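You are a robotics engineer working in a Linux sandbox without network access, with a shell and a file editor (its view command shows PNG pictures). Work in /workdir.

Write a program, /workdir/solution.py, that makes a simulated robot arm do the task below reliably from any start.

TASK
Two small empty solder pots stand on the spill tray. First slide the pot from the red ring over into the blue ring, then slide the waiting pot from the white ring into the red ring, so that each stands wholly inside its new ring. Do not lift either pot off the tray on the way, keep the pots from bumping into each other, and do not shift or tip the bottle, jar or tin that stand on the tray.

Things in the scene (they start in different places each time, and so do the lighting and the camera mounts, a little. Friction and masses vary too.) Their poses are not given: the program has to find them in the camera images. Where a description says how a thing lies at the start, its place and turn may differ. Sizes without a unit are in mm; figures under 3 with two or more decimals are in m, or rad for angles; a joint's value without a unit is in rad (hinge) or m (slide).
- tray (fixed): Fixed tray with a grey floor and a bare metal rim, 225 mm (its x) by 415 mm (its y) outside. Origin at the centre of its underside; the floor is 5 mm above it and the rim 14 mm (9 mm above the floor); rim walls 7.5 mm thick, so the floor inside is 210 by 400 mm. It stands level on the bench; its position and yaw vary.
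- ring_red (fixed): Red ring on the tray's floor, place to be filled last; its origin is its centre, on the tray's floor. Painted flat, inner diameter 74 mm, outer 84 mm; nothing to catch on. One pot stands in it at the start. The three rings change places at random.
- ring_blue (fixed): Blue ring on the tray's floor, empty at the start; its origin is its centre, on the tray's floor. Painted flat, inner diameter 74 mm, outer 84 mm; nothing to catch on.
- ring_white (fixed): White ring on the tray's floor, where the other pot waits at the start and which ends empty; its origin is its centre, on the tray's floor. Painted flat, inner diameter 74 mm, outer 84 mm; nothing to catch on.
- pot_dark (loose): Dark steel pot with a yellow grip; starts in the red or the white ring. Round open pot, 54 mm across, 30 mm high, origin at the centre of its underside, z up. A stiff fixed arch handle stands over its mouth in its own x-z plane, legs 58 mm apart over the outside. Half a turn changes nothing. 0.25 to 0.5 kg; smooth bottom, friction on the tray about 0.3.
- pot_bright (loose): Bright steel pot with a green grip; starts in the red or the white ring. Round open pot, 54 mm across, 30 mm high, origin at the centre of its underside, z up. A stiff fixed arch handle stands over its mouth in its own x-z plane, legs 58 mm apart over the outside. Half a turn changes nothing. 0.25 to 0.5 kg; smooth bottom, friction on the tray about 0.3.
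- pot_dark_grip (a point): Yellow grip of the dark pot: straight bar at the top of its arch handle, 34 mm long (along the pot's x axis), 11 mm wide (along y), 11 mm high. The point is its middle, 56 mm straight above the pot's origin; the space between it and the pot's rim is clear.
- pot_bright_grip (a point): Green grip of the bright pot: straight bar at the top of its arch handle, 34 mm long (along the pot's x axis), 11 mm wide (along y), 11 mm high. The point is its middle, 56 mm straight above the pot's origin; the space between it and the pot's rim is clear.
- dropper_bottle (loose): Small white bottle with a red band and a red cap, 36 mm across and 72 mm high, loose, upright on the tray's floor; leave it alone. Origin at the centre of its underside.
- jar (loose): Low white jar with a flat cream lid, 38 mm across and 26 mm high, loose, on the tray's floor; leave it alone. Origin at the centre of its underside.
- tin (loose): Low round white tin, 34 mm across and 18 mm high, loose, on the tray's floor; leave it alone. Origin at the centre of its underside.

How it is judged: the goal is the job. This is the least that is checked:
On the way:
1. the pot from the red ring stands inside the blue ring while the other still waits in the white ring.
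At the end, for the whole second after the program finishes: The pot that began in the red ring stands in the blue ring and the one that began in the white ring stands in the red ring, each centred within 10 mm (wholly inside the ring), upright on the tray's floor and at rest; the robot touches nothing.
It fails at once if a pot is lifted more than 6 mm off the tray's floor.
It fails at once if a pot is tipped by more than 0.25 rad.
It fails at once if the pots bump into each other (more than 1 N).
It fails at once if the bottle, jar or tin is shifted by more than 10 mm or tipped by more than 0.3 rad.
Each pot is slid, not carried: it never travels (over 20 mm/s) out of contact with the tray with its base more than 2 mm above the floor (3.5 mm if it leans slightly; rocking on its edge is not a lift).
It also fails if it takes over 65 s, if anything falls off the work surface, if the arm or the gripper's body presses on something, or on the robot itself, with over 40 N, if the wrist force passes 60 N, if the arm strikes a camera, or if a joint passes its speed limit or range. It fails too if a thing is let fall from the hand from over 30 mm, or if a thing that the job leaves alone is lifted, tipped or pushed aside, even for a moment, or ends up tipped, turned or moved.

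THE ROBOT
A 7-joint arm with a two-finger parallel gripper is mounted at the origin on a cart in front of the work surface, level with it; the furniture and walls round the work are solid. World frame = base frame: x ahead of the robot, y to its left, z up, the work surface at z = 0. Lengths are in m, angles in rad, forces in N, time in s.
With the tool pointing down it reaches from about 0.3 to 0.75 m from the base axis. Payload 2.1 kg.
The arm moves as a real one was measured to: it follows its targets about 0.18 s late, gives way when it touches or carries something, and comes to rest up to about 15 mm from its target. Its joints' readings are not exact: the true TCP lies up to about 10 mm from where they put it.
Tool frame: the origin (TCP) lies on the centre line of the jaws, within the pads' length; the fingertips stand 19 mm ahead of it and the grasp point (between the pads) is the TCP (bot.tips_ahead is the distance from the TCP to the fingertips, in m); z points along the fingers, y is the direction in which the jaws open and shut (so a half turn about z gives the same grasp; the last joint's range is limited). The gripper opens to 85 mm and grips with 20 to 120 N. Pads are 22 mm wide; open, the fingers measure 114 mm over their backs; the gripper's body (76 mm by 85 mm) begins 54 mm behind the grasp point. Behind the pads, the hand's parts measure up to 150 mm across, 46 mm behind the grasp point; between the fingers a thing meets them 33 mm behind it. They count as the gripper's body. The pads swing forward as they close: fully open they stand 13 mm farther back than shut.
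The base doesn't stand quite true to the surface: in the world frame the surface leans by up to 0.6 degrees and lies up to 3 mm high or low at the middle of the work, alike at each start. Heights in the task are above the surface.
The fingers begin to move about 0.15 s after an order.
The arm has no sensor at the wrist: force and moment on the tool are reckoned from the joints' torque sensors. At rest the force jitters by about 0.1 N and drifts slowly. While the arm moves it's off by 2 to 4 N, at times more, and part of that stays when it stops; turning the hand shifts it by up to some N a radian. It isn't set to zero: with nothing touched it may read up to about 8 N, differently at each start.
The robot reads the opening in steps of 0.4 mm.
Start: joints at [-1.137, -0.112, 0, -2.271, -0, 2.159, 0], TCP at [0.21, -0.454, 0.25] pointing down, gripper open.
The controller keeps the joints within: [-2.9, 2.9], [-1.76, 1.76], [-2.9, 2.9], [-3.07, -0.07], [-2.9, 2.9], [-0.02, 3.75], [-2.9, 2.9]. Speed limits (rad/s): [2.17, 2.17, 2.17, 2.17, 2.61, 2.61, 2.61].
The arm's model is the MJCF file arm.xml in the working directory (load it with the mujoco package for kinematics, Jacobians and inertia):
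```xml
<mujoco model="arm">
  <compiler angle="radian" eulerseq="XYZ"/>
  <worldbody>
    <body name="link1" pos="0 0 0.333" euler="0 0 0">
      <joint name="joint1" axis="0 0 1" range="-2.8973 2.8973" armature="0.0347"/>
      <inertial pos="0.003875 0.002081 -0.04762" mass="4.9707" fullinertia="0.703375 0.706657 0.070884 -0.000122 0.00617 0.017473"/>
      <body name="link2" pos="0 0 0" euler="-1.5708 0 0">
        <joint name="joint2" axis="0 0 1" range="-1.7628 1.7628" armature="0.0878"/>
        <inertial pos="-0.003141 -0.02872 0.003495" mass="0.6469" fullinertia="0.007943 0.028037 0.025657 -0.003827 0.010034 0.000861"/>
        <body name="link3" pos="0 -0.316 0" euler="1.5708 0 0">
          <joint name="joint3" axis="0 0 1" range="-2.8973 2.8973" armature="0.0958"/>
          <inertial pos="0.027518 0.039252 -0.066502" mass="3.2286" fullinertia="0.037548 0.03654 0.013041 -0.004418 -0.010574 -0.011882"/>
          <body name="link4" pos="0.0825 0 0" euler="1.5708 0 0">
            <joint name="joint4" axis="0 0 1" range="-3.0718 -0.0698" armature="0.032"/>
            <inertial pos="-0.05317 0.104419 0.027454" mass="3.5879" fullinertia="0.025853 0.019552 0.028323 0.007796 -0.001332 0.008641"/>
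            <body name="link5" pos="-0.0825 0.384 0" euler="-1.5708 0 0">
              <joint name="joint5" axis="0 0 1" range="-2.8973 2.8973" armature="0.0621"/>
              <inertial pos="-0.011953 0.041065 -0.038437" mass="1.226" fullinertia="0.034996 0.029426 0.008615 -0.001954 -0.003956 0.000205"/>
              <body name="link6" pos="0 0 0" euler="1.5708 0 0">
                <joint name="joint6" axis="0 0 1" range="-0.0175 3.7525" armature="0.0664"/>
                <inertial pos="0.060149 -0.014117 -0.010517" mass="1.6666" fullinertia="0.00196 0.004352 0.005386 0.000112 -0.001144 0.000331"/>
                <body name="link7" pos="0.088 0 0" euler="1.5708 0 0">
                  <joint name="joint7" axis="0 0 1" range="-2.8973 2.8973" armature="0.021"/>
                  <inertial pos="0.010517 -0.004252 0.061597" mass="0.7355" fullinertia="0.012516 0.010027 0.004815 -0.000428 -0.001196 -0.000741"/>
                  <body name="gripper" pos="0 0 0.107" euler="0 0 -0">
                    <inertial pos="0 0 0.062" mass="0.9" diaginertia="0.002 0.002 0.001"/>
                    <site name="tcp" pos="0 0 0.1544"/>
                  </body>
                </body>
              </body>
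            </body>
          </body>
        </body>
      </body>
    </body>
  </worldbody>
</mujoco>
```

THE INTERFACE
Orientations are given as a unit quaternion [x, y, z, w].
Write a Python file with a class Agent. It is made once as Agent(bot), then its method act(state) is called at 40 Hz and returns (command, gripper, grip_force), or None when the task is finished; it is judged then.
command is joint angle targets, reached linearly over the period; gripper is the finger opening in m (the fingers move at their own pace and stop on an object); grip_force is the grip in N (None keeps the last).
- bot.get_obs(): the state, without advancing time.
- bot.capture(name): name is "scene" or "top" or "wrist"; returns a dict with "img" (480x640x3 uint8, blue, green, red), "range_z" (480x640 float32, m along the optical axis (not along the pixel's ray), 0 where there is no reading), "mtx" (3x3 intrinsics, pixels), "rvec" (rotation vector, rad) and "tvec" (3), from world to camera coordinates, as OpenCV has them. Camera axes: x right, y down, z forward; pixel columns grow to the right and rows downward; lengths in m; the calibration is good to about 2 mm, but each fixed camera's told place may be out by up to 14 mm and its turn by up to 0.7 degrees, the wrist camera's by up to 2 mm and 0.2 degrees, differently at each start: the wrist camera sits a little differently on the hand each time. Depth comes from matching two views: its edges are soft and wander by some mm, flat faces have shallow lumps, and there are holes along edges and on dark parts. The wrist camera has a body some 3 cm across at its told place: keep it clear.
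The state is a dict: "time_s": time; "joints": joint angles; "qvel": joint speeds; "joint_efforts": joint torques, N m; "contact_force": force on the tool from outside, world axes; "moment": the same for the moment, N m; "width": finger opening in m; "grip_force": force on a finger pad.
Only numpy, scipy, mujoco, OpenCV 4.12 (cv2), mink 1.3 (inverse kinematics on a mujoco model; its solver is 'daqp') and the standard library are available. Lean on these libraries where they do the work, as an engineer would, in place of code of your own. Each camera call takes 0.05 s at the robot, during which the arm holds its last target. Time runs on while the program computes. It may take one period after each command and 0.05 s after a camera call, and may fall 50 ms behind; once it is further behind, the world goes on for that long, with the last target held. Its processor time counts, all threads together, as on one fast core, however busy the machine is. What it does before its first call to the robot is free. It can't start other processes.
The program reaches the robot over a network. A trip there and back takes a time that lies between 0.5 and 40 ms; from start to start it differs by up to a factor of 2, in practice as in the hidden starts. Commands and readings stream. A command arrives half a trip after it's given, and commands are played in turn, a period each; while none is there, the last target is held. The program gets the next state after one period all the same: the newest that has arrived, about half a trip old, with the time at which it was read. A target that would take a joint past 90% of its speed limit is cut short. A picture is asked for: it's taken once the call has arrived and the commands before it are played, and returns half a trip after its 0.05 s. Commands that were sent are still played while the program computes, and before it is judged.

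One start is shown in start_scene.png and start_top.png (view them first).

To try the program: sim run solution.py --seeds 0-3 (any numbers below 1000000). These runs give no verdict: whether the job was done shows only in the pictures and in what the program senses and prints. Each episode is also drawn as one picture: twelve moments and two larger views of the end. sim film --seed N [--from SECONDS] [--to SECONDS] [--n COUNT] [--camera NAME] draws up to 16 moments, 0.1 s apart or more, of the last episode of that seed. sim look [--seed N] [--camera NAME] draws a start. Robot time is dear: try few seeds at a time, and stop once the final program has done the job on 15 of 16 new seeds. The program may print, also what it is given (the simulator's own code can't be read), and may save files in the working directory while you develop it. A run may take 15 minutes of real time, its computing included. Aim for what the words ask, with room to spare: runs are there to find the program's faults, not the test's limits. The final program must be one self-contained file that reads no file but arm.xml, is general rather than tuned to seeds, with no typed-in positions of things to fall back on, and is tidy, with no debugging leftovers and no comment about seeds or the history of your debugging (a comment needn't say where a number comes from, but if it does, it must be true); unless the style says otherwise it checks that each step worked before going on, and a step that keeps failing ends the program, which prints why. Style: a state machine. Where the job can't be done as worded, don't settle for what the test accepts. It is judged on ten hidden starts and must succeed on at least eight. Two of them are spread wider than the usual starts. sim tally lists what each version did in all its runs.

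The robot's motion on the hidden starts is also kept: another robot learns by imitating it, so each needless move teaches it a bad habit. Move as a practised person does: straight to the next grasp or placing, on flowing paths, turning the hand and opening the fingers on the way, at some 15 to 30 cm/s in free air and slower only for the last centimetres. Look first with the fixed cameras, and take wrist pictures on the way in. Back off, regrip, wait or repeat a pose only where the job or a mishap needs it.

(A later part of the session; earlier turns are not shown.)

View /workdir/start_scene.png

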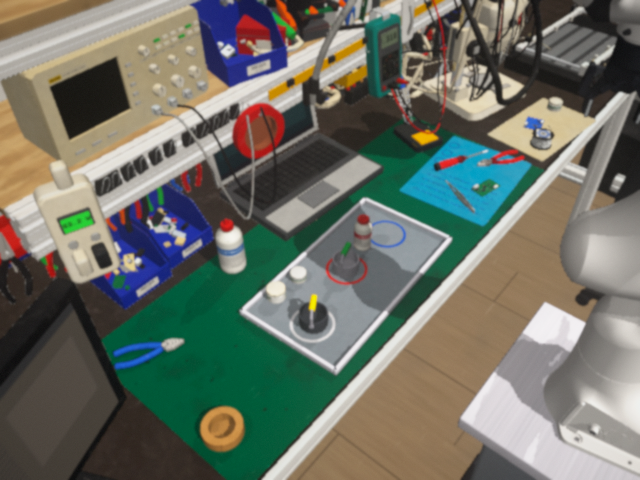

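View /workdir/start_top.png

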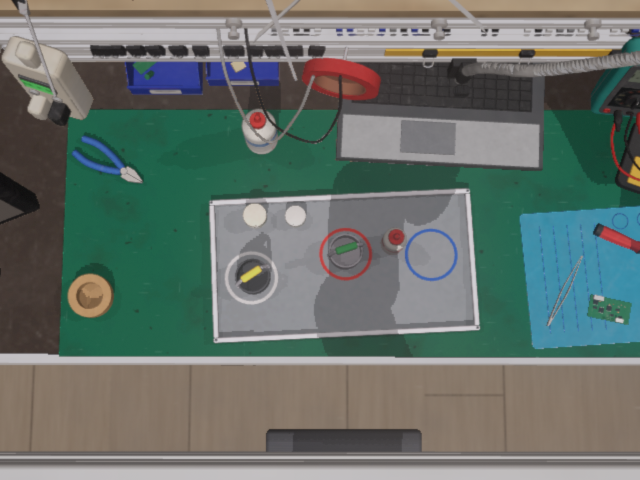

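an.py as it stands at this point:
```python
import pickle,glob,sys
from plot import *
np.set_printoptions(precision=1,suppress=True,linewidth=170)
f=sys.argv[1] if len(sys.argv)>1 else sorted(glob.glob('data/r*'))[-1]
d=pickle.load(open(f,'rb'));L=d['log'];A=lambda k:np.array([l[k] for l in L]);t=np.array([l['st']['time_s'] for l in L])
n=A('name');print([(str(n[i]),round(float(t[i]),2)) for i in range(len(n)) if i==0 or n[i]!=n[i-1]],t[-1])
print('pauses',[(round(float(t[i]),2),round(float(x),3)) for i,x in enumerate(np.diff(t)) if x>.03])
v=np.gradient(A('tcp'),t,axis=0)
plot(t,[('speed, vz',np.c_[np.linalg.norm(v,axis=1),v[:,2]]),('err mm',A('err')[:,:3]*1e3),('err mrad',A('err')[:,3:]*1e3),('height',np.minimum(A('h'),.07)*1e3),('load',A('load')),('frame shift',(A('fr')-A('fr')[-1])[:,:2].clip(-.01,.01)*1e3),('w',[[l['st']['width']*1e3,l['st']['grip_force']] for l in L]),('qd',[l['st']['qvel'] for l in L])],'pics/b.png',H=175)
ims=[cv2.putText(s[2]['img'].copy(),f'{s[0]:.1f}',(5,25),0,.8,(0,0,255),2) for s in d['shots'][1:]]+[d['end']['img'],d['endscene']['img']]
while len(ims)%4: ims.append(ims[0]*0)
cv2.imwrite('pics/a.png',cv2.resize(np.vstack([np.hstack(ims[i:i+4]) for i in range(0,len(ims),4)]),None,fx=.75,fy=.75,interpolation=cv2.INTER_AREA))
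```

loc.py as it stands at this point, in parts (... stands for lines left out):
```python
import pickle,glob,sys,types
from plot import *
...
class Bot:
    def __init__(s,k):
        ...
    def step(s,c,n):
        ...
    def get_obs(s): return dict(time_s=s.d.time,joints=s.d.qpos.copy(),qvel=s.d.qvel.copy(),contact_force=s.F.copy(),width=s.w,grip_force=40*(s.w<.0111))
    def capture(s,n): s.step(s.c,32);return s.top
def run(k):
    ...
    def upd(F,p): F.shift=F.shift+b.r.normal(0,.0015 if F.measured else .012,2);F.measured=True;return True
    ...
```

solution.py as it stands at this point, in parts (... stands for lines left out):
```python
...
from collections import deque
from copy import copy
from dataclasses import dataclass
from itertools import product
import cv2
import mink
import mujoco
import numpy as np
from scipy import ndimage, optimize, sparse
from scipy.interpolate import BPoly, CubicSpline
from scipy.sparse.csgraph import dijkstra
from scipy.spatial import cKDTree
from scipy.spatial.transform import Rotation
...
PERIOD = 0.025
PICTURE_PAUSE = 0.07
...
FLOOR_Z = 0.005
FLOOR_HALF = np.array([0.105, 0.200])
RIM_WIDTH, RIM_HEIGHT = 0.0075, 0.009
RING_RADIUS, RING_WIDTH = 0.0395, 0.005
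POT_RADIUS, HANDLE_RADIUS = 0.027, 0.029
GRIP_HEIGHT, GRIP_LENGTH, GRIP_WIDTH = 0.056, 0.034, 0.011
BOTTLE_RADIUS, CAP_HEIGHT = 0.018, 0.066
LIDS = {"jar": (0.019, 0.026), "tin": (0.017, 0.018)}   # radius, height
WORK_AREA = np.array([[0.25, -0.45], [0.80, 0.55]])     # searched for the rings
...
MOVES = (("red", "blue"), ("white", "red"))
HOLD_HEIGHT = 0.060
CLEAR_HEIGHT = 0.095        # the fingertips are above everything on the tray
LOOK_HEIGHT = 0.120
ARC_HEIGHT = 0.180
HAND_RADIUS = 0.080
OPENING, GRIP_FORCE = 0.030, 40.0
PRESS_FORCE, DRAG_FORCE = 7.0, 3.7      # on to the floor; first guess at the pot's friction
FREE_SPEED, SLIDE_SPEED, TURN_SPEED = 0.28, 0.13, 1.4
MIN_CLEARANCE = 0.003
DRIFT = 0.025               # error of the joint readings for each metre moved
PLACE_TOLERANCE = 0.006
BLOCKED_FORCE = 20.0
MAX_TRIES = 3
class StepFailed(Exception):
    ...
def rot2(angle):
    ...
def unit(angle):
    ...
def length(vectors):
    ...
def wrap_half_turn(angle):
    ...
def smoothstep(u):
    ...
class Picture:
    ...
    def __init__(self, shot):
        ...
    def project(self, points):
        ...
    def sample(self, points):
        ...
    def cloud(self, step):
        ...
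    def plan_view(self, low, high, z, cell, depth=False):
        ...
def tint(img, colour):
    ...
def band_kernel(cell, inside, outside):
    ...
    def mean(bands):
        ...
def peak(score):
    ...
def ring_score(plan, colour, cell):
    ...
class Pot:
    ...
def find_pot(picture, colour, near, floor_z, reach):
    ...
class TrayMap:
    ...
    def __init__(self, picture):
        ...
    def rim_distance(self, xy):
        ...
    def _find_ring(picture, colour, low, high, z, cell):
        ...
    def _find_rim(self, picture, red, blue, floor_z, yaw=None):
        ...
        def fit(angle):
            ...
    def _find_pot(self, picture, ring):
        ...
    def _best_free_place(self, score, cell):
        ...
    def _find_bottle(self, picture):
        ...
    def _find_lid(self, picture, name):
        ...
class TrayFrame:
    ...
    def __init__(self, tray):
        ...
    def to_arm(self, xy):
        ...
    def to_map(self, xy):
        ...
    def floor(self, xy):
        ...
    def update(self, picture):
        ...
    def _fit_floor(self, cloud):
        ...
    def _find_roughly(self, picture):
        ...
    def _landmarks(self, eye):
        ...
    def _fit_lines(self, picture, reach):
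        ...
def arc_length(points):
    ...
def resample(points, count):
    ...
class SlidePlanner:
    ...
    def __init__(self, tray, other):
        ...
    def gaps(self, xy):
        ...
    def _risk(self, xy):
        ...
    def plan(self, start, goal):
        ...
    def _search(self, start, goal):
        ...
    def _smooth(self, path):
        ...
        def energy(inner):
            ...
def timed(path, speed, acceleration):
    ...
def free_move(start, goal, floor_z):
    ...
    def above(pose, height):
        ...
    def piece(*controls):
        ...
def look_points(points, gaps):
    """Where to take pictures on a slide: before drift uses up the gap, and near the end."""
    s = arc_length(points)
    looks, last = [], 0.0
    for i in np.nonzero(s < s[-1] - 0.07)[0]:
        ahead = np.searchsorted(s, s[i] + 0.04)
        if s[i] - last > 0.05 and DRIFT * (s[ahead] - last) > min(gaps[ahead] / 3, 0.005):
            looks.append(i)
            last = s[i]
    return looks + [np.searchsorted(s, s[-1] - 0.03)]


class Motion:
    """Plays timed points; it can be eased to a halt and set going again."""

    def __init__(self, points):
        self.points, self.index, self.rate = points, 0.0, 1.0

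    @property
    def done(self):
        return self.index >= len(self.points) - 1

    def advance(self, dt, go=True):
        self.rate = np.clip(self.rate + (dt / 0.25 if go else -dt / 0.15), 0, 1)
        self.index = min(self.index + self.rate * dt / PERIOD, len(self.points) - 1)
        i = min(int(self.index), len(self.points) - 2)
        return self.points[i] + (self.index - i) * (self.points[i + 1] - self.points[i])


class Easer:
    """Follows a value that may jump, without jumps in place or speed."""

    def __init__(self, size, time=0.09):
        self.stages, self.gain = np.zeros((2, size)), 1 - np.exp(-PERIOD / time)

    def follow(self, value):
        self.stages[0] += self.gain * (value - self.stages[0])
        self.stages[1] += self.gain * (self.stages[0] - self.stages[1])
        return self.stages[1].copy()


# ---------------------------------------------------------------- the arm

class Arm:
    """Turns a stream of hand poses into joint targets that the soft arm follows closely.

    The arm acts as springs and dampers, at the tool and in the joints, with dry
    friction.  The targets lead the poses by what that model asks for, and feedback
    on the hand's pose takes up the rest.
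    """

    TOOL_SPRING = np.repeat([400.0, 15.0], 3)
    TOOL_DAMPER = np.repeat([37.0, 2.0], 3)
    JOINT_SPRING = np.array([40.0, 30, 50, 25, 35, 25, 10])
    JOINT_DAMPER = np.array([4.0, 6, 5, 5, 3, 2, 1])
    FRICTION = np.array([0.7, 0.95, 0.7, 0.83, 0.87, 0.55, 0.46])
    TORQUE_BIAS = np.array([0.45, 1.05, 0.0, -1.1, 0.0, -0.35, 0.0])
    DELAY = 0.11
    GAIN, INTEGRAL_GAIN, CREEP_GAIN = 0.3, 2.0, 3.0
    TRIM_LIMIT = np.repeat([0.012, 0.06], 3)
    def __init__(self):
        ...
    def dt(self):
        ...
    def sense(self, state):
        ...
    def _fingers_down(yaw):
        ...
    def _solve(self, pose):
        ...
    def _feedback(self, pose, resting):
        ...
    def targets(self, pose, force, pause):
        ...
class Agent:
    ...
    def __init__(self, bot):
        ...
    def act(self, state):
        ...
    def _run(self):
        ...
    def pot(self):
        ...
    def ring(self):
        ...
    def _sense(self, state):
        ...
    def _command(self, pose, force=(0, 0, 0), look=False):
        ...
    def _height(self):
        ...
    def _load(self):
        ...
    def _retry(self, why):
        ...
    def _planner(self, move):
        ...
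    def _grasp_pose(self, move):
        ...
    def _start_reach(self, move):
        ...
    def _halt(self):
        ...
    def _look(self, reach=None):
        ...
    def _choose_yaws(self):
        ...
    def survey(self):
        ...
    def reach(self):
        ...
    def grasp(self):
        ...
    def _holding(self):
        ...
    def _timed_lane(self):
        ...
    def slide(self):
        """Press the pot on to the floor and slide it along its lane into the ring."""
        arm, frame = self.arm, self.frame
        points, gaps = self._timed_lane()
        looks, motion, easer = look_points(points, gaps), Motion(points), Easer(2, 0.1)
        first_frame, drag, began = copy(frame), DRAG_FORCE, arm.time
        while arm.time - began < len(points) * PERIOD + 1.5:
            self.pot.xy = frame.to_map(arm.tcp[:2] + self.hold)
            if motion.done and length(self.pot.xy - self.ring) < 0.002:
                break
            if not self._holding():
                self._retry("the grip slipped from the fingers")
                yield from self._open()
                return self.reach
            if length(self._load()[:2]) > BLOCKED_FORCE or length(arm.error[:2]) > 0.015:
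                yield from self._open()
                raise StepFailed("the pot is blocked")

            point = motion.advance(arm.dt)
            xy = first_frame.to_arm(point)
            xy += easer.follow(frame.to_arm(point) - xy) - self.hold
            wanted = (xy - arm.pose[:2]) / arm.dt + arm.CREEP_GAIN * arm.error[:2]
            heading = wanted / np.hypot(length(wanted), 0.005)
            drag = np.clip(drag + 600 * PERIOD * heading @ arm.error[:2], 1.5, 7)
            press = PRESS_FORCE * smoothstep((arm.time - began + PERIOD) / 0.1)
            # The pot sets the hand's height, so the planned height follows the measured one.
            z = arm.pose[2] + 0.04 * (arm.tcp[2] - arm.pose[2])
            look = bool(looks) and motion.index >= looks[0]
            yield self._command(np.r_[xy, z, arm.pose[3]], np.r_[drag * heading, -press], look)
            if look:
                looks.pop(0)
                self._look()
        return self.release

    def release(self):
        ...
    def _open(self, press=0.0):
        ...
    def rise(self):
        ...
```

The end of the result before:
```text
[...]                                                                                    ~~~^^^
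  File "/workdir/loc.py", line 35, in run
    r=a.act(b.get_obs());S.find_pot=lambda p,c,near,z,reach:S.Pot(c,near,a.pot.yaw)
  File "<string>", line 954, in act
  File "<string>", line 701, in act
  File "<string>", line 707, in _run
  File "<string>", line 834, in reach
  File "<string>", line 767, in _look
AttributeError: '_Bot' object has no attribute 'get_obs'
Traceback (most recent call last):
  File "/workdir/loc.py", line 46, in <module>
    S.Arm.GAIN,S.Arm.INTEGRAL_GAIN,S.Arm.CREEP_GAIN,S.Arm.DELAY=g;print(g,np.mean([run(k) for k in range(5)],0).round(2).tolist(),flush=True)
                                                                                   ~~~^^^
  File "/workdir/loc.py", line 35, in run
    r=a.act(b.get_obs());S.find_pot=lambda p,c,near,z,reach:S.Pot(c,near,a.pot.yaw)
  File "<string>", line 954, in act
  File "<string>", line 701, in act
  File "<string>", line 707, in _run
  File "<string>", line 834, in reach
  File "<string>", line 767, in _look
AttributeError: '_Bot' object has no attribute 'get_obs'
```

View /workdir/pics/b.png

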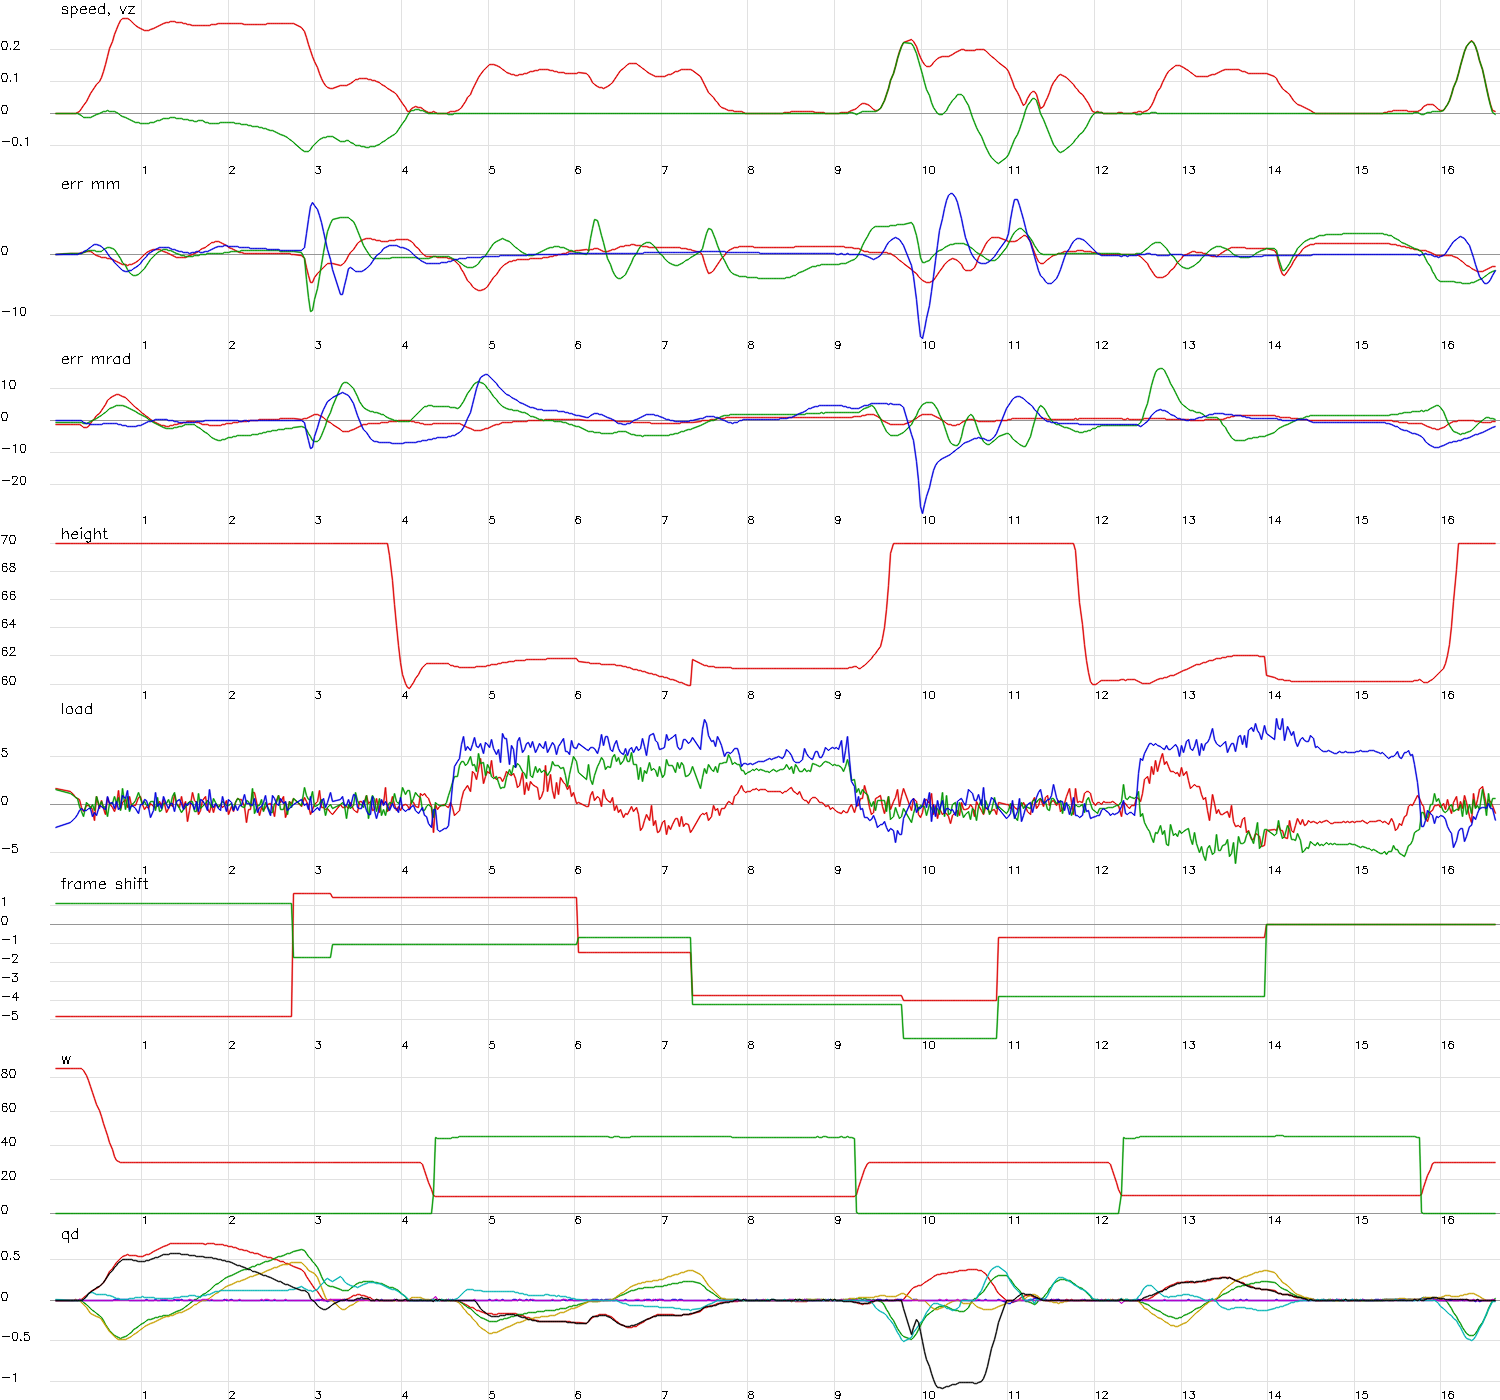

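```bash
cd /workdir; wc -l solution.py; grep -c "^class" solution.py; sed -i 's/^    def capture(s,n):/    def get_obs(s): return s.b.get_obs()\n&/' wrap.txt
export OMP_NUM_THREADS=1 OPENBLAS_NUM_THREADS=1
python loc.py 1 && python an.py /tmp/loc.pkl && {
python loc.py tune "[(.3,2,3,.11),(0,2,3,.11),(.6,2,3,.11)]" & python loc.py tune "[(.3,1,3,.11),(.3,3,3,.11),(.3,2,0,.11)]" & python loc.py tune "[(.3,2,1.5,.11),(.3,2,6,.11),(0,1,3,.11)]" & python loc.py tune "[(.3,2,3,.095),(.3,2,3,.125)]"; wait; }
```

View /workdir/pics/b.png

```text
942 solution.py
10
The yellow-gripped pot stands in the blue ring, 2.0 mm off centre.
The green-gripped pot stands in the red ring, 2.0 mm off centre.
Done: both pots stand in their new rings.
[14.6  1.2  0.3  2.5  5.1  1.3 38.  39. ]
[('survey', 0.0), ('reach', 0.09), ('grasp', 3.77), ('slide', 4.07), ('release', 7.98), ('rise', 8.21), ('reach', 8.66), ('grasp', 10.54), ('slide', 10.84), ('release', 13.41), ('rise', 13.63)] 14.408333333332676
pauses [(0.0, 0.092), (2.57, 0.092), (2.93, 0.092), (5.6, 0.092), (6.94, 0.092), (8.66, 0.092), (9.7, 0.092), (12.44, 0.092)]
(0.3, 2, 3, 0.11) [13.25, 1.77, 0.42, 2.19, 5.05, 1.28, 14.8, 32.0]
(0.3, 2, 1.5, 0.11) [13.59, 1.82, 0.47, 2.47, 4.91, 1.3, 28.2, 32.0]
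(0.3, 2, 3, 0.095) [12.91, 1.57, 0.4, 2.18, 5.23, 1.37, 1.2, 32.4]
(0.3, 1, 3, 0.11) [13.35, 1.62, 0.41, 2.12, 4.8, 1.21, 18.6, 32.0]
(0, 2, 3, 0.11) [13.33, 1.87, 0.46, 2.7, 4.77, 1.38, 18.0, 32.0]
(0.3, 2, 6, 0.11) [13.04, 1.73, 0.39, 1.99, 5.24, 1.28, 6.8, 32.0]
(0.3, 3, 3, 0.11) [13.19, 1.92, 0.47, 2.34, 5.4, 1.37, 12.4, 32.0]
(0.3, 2, 3, 0.125) [13.64, 2.23, 0.55, 2.91, 6.41, 1.85, 30.0, 31.8]
(0.6, 2, 3, 0.11) [13.12, 1.68, 0.4, 1.89, 5.34, 1.28, 10.0, 32.0]
(0, 1, 3, 0.11) [13.53, 1.61, 0.42, 2.54, 4.5, 1.31, 25.8, 32.0]
(0.3, 2, 0, 0.11) [14.13, 1.89, 0.51, 2.75, 4.99, 1.35, 50.0, 32.0]
```

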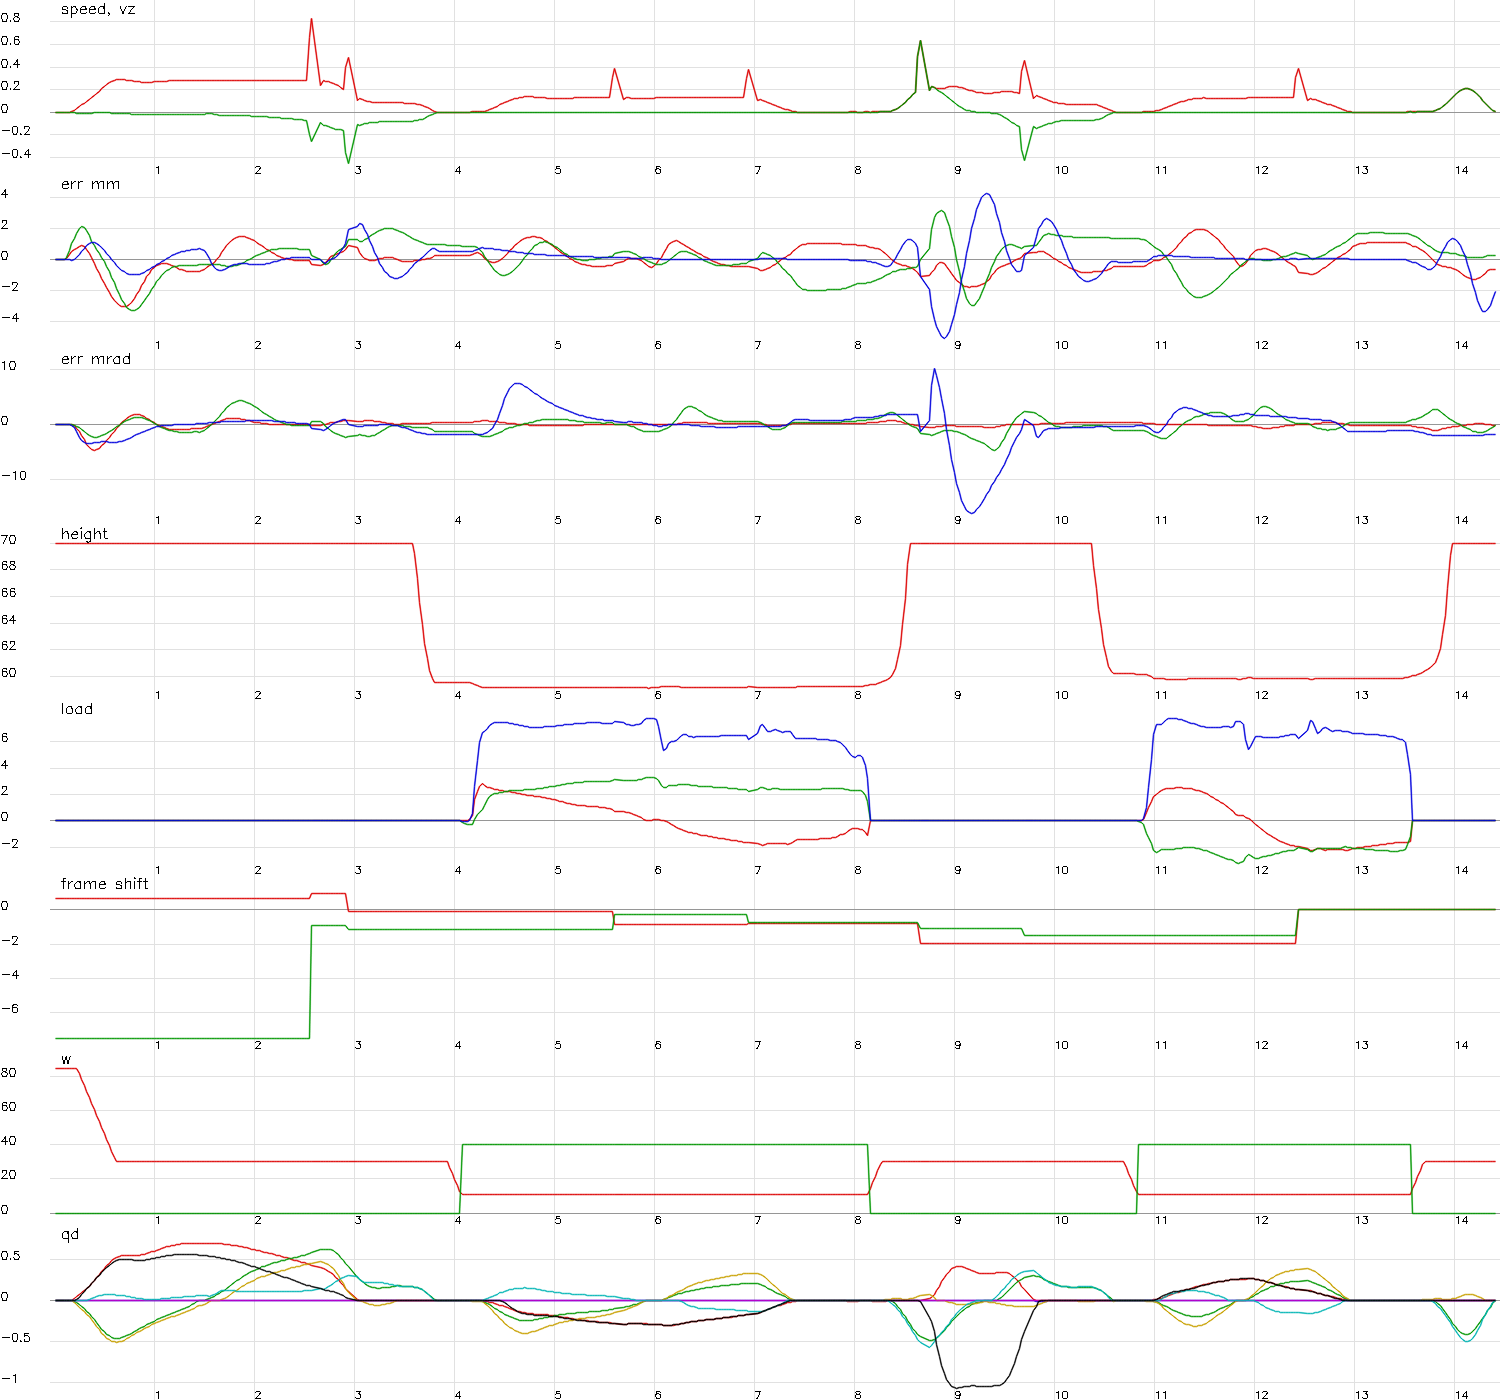

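```bash
cd /workdir; sed -i 's/DELAY = 0.11/DELAY = 0.10/; s/CREEP_GAIN = 0.3, 2.0, 3.0/CREEP_GAIN = 0.4, 1.5, 4.5/; s/length(self.pot.xy - self.ring) < 0.002/length(self.pot.xy - self.ring) < 0.003/' solution.py
sed -i 's/dict(st=st,/dict(st=s.state,/' wrap.txt
cat > summ.py <<'E'
import pickle,glob,sys
import numpy as np
from solution import *
np.set_printoptions(precision=1,suppress=True,linewidth=190)
for f in sorted(glob.glob('data/r*'))[-int(sys.argv[1]):]:
    d=pickle.load(open(f,'rb'));L=d['log'];A=lambda k:np.array([l[k] for l in L]);t=np.array([l['st']['time_s'] for l in L]);n=A('name');mv=A('move')
    print(f,round(t[-1],1),'shots',len(d['shots']),'maxpause',np.diff(t)[1:].max().round(3),'reach err',abs(A('err')[n=='reach',:3]).max(0)*1e3,'reach load',A('load')[(n=='reach')&(A('h')<.095),2].max().round(1))
    for m in (0,1):
        i=np.nonzero((n=='slide')&(mv==m))[0]
        if not len(i): continue
        G=np.array([L[k]['gap'] for k in i if L[k]['gap'] is not None])*1e3;ld=A('load')[i[12:]];u=np.array([unit(L[i[-1]]['pose'][3]+a) for a in (0,np.pi/2)])
        loc=[];
        for k in i[1:]:
            a,b=L[k-1]['fr'],L[k]['fr']
            if (a!=b).any(): loc.append(round(float(length(L[k]['pot']-L[k-1]['pot']-(L[k]['tcp'][:2]-L[k-1]['tcp'][:2]))*1e3),1))
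        P=A('pose')[i];j=np.nonzero((n=='reach')&(mv==1))[0]
        still=(length(np.diff(A('pose')[:,:3],axis=0))<1e-4)
        print(f'  {t[i[-1]]-t[i[0]]:.1f}s gaps rim {G[:,:2].min():.1f} things {G[:,2:5].min():.1f} pot {G[:,5].min():.1f} | Fz {ld[:,2].min():.1f}..{ld[:,2].max():.1f} Fxy {length(ld[:,:2]).max():.1f} | h',np.array([A('h')[i].min(),A('h')[i].max()])*1e3,'err',abs(A('err')[i,:2]).max().round(4)*1e3,'tilt',(abs(A('err')[i,3:5]).max()*1e3).round(),'jumps',loc,'end',u@(L[i[-1]]['pot']-L[i[-1]]['ring'])*1e3,'hold',(length(L[i[0]]['hold'])*1e3).round(1),'still',still[i].sum(),(still&(n[1:]=='reach')&(mv[1:]==m)).sum())
E
cat solution.py wrap.txt > dev.py; sim run dev.py --seeds 1-3; python summ.py 3; python an.py
```

View /workdir/pics/a.png

View /workdir/pics/b.png

```text
seed 1: ran (14.13 s, 0.17 s of it while the program computed)
  peaks (forces smoothed over 0.04 s; joint_speed as a share of its limit): {'wrist_N': 9.71, 'joint_speed': 0.36}
  printed:
    The green-gripped pot stands in the blue ring, 2.7 mm off centre.
    The yellow-gripped pot stands in the red ring, 2.4 mm off centre.
    Done: both pots stand in their new rings.
    data/r1799217417141820512.pkl
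seed 2: ran (13.27 s, 0.11 s of it while the program computed)
  peaks (forces smoothed over 0.04 s; joint_speed as a share of its limit): {'wrist_N': 9.07, 'joint_speed': 0.44}
  printed:
    The yellow-gripped pot stands in the blue ring, 1.7 mm off centre.
    The green-gripped pot stands in the red ring, 2.2 mm off centre.
    Done: both pots stand in their new rings.
    data/r1799217423517686032.pkl
seed 3: ran (14.12 s, 0.11 s of it while the program computed)
  peaks (forces smoothed over 0.04 s; joint_speed as a share of its limit): {'wrist_N': 10.8, 'joint_speed': 0.83}
  printed:
    The green-gripped pot stands in the blue ring, 2.1 mm off centre.
    The yellow-gripped pot stands in the red ring, 2.1 mm off centre.
    Done: both pots stand in their new rings.
    data/r1799217420000037218.pkl
seed 1 drawn, picture: /workdir/pics/film_18_1.png
seed 2 drawn, picture: /workdir/pics/film_18_2.png
seed 3 drawn, picture: /workdir/pics/film_18_3.png
3 run
data/r1799217417141820512.pkl 12.6 shots 9 maxpause 0.083 reach err [5.6 5.7 4. ] reach load 1.5
  1.7s gaps rim 25.0 things 34.3 pot 95.3 | Fz 4.9..9.0 Fxy 5.2 | h [59.9 60.9] err 2.4 tilt 4.0 jumps [2.9] end [ 1.  -0.2] hold 0.1 still 4 2
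  2.4s gaps rim 18.4 things 18.4 pot 92.9 | Fz 3.9..9.9 Fxy 5.1 | h [59.1 61.6] err 4.6 tilt 14.0 jumps [4.3, 0.6] end [ 0.5 -1.2] hold 0.2 still 5 2
data/r1799217420000037218.pkl 12.6 shots 10 maxpause 0.092 reach err [2.4 5.7 5.7] reach load 1.8
  3.6s gaps rim 7.8 things 25.3 pot 7.3 | Fz 4.4..9.4 Fxy 6.5 | h [60.3 62.9] err 4.0 tilt 12.0 jumps [3.5, 3.9, 0.7] end [ 0.1 -0.1] hold 2.0 still 4 2
  1.8s gaps rim 23.4 things 32.4 pot 91.3 | Fz 4.3..7.7 Fxy 5.0 | h [59.  59.9] err 2.4 tilt 6.0 jumps [3.5] end [0.5 0.7] hold 0.3 still 5 3
data/r1799217423517686032.pkl 11.8 shots 8 maxpause 0.083 reach err [2.8 4.9 4.2] reach load 2.1
  1.8s gaps rim 16.3 things 31.4 pot 98.6 | Fz 5.7..8.7 Fxy 6.6 | h [60.2 60.8] err 3.4 tilt 10.0 jumps [3.1] end [0.2 1.1] hold 1.8 still 4 2
  1.8s gaps rim 21.3 things 30.9 pot 96.8 | Fz 4.5..8.7 Fxy 6.6 | h [60.  60.7] err 5.1000000000000005 tilt 13.0 jumps [2.5] end [0.7 1.7] hold 1.2 still 4 2
[('survey', 0.0), ('reach', 0.19), ('grasp', 3.51), ('slide', 3.81), ('release', 5.67), ('rise', 5.92), ('reach', 6.42), ('grasp', 8.61), ('slide', 8.91), ('release', 10.74), ('rise', 10.99)] 11.7667
pauses [(0.0, 0.192), (2.24, 0.083), (2.62, 0.083), (5.11, 0.083), (6.34, 0.083), (7.72, 0.083), (10.18, 0.083)]
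```

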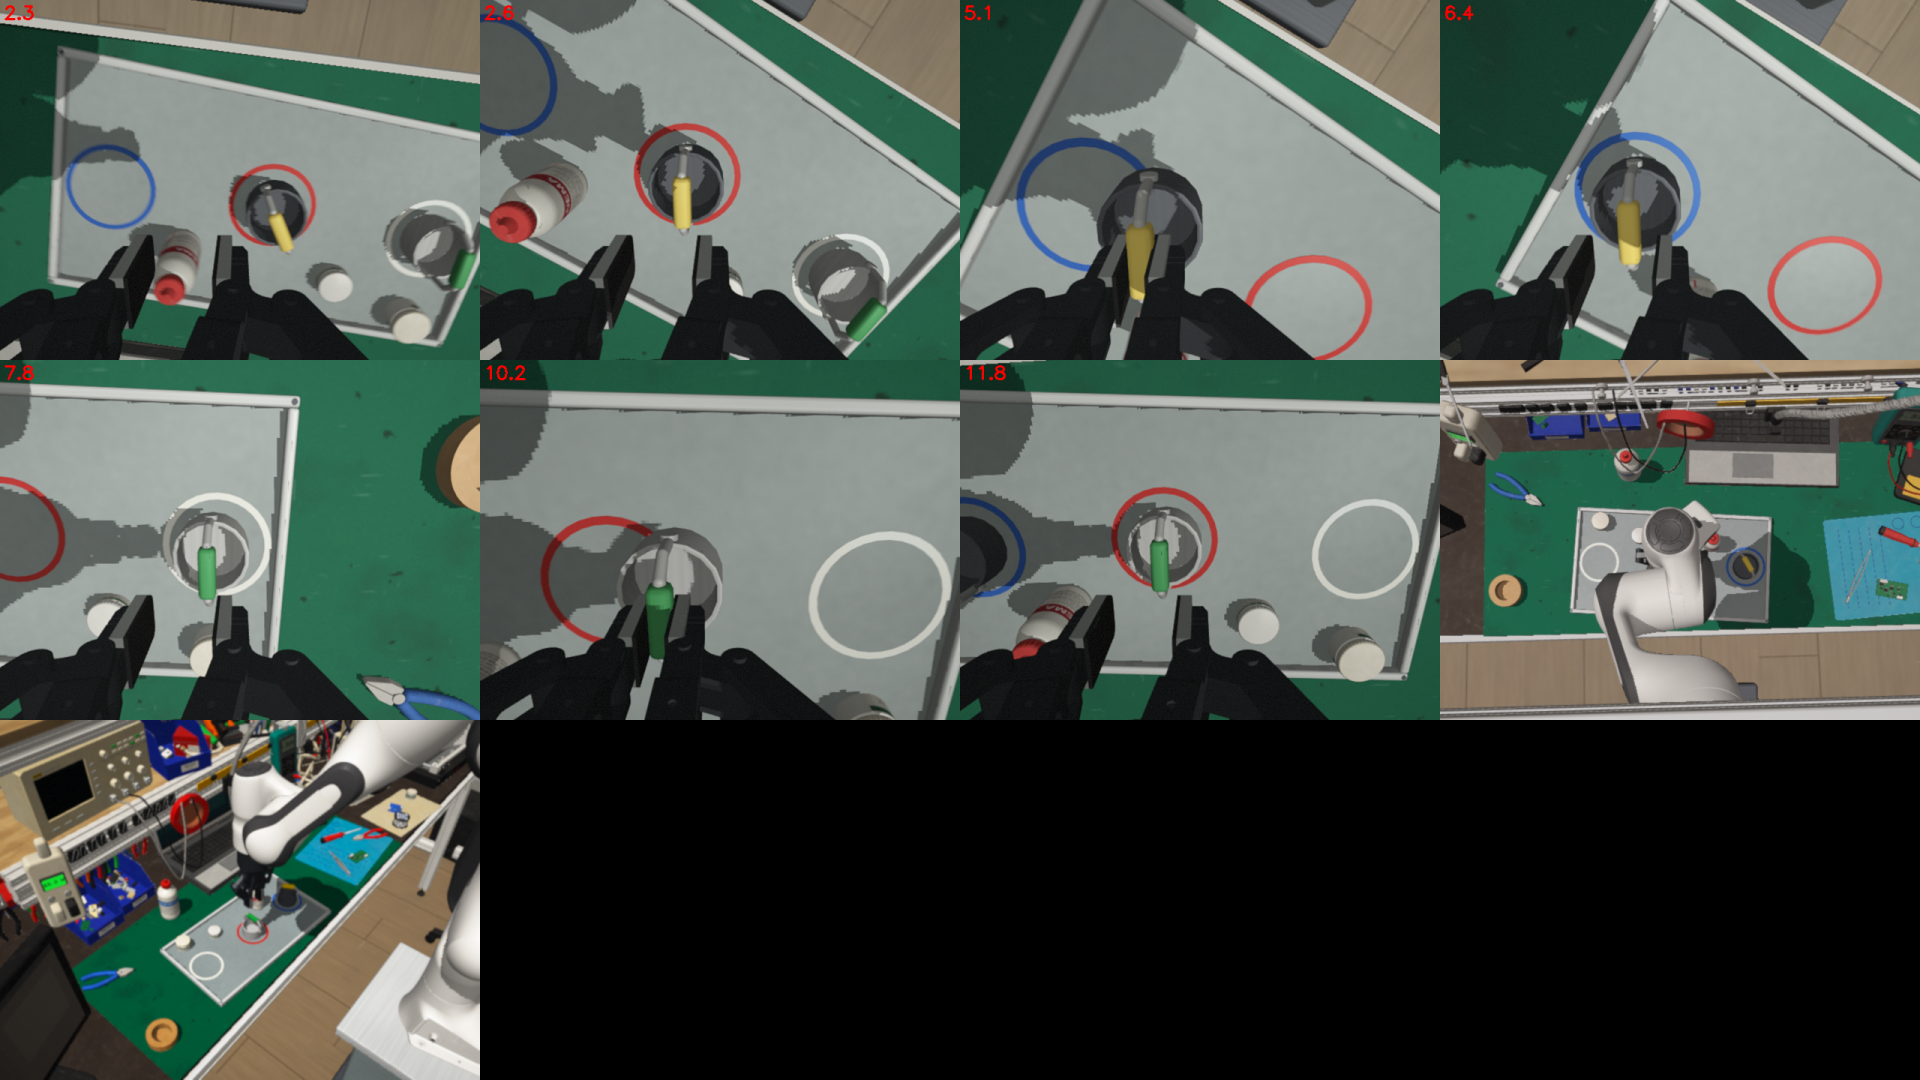

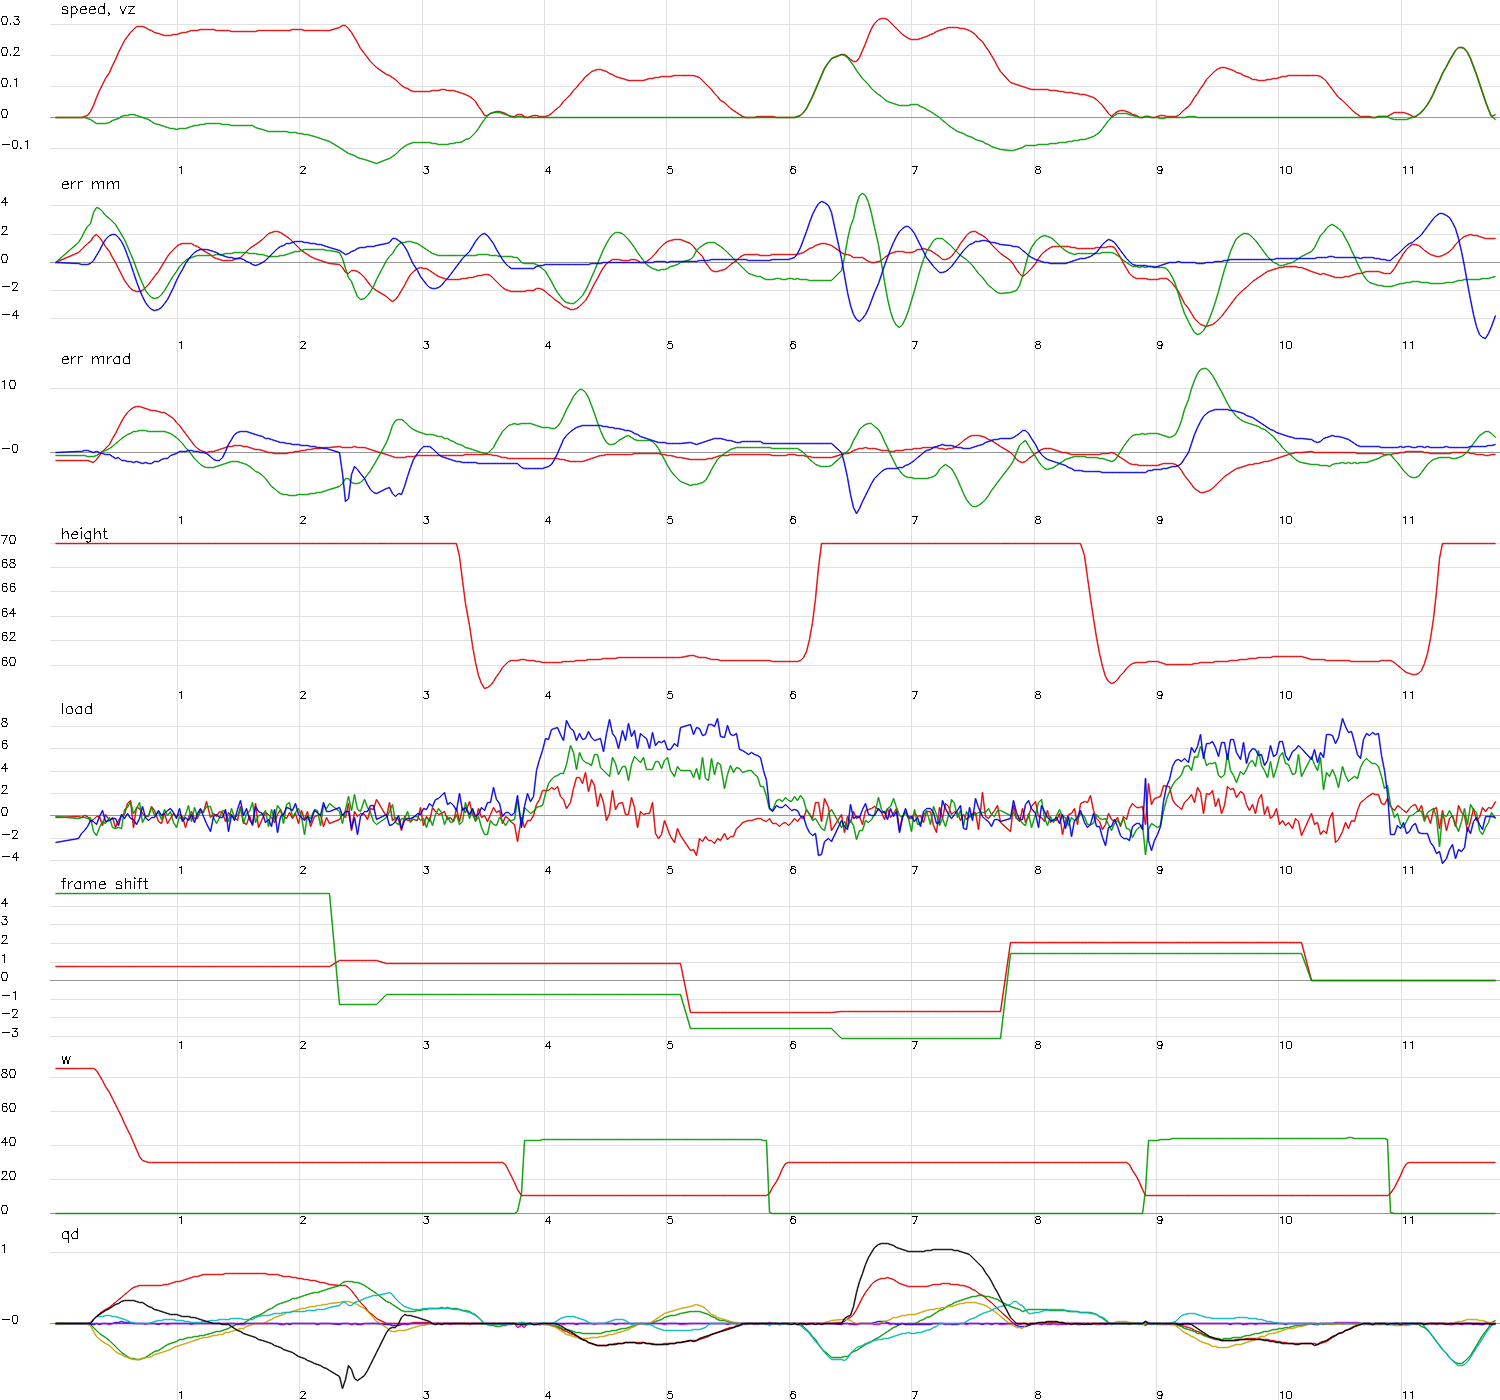

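```bash
cd /workdir; cat > t6.py <<'E'
import pickle,glob
from solution import *
np.set_printoptions(precision=1,suppress=True,linewidth=190)
for f in sorted(glob.glob('data/r*'))[-3:]:
    d=pickle.load(open(f,'rb'));L=d['log'];M=TrayMap(Picture(d['top']));F=TrayFrame(M);t=np.array([l['st']['time_s'] for l in L])
    qd=np.array([l['st']['qvel'] for l in L]);i,j=np.unravel_index(abs(qd).argmax(),qd.shape);print(f,t[i],j,qd[i-6:i+6,j])
    for ts,n,sh in d['shots'][1:]:
        l=L[min(np.searchsorted(t,ts),len(L)-1)];ok=F.update(Picture(sh));p=l['tcp']
        print(' ',l['name'],ok,p*1e3,round(l['pose'][3],2),'off',(p[:2]-F.to_map(p[:2]))*1e3,'turn',round(F.turn*1e3,1),'floor',round(F.floor(p[:2])*1e3,1),F.plane[1:]*1e3)
E
python t6.py
```

View /workdir/pics/film_18_3.png

```text
data/r1799217417141820512.pkl 7.0333 6 [-0.7 -0.7 -0.8 -0.9 -0.9 -0.9 -0.9 -0.9 -0.9 -0.9 -0.9 -0.9]
  reach True [453.2 101.6 181.5] -0.64 off [ 20.3 -21.1] turn 9.7 floor 10.4 [13.9 -1.2]
  reach True [500.2 142.  135.3] -0.58 off [ 19.8 -20.2] turn 10.1 floor 10.1 [15.   0.5]
  slide True [469.2 257.1  70.7] -0.6 off [ 17.8 -17.8] turn 10.9 floor 10.2 [14.7  6.1]
  reach True [462.  288.5 114.9] -0.59 off [ 18.8 -17.4] turn 10.4 floor 10.7 [15.   7.1]
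  reach True [520.6  -6.5 133.4] -0.21 off [ 19.7 -23.4] turn 9.5 floor 9.2 [14.5 -4.9]
  slide True [440.4  88.2  69.3] -0.21 off [ 18.5 -19.9] turn 11.0 floor 9.5 [15.8  0.6]
  slide True [469.4 131.1  69.4] -0.21 off [ 18.7 -19.5] turn 10.8 floor 9.6 [15.9  2.1]
  rise True [497.4 142.1 142.4] -0.21 off [ 20.2 -20.5] turn 9.2 floor 10.0 [16.6  0.3]
data/r1799217420000037218.pkl 7.9583 6 [-1.6 -1.8 -2.  -2.1 -2.1 -2.1 -2.2 -2.1 -2.1 -2.  -1.9 -1.8]
  reach True [ 423.6 -186.6  193.4] -0.73 off [6.3 3.6] turn 4.2 floor 10.2 [  7.3 -14.8]
  reach True [ 473.  -133.4  133.1] -0.64 off [7.2 5.7] turn 6.5 floor 9.8 [  9.9 -11.5]
  slide True [418.2 -49.5  70.6] -0.62 off [7.2 8.8] turn 8.4 floor 9.5 [10.7 -6.1]
  slide True [412.6 115.1  71.5] -0.62 off [ 8.2 11.9] turn 9.8 floor 10.5 [12.3  2.3]
  slide True [420.9 159.   71.7] -0.62 off [ 8.2 12.6] turn 7.9 floor 10.7 [13.1  4.5]
  reach True [445.2 174.8 113.4] -0.56 off [ 9.2 12.3] turn 6.6 floor 10.9 [14.8  3.7]
  reach True [468.3  25.9 138.9] 0.64 off [9.5 7.6] turn 4.8 floor 10.4 [15.5 -1.7]
  slide True [460.2 -99.7  69.4] 0.64 off [6.7 6.3] turn 6.2 floor 9.5 [15.1 -5.4]
  rise True [ 468.1 -127.7  142.7] 0.64 off [7.5 4.3] turn 7.3 floor 9.8 [12.8 -7.6]
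data/r1799217423517686032.pkl 6.775 6 [0.8 0.9 1.  1.1 1.1 1.1 1.1 1.1 1.1 1.1 1.1 1.1]
  reach True [445.4  12.2 184.3] 0.31 off [ 1.  -6.5] turn 12.5 floor 8.9 [13.5 -2.2]
  reach True [476.5  63.7 133.8] 0.51 off [ 0.2 -5.6] turn 9.8 floor 8.7 [14.1  1.5]
  slide True [459.6 -62.   68.8] 0.5 off [-1.2 -7.5] turn 9.8 floor 8.0 [14.2 -2. ]
  reach True [472.5 -89.7 108.9] 0.49 off [-0.9 -7.9] turn 9.9 floor 8.0 [12.6 -3.8]
  reach True [487.8 218.2 130.8] -0.04 off [-0.1 -3.2] turn 9.5 floor 9.2 [16.3  6.3]
  slide True [470.1  95.6  68.9] -0.05 off [-1.  -4.8] turn 10.4 floor 8.4 [15.6  3.7]
  rise True [472.6  64.8 142.1] -0.05 off [ 0.2 -5.7] turn 9.1 floor 8.7 [15.2  1.6]
```

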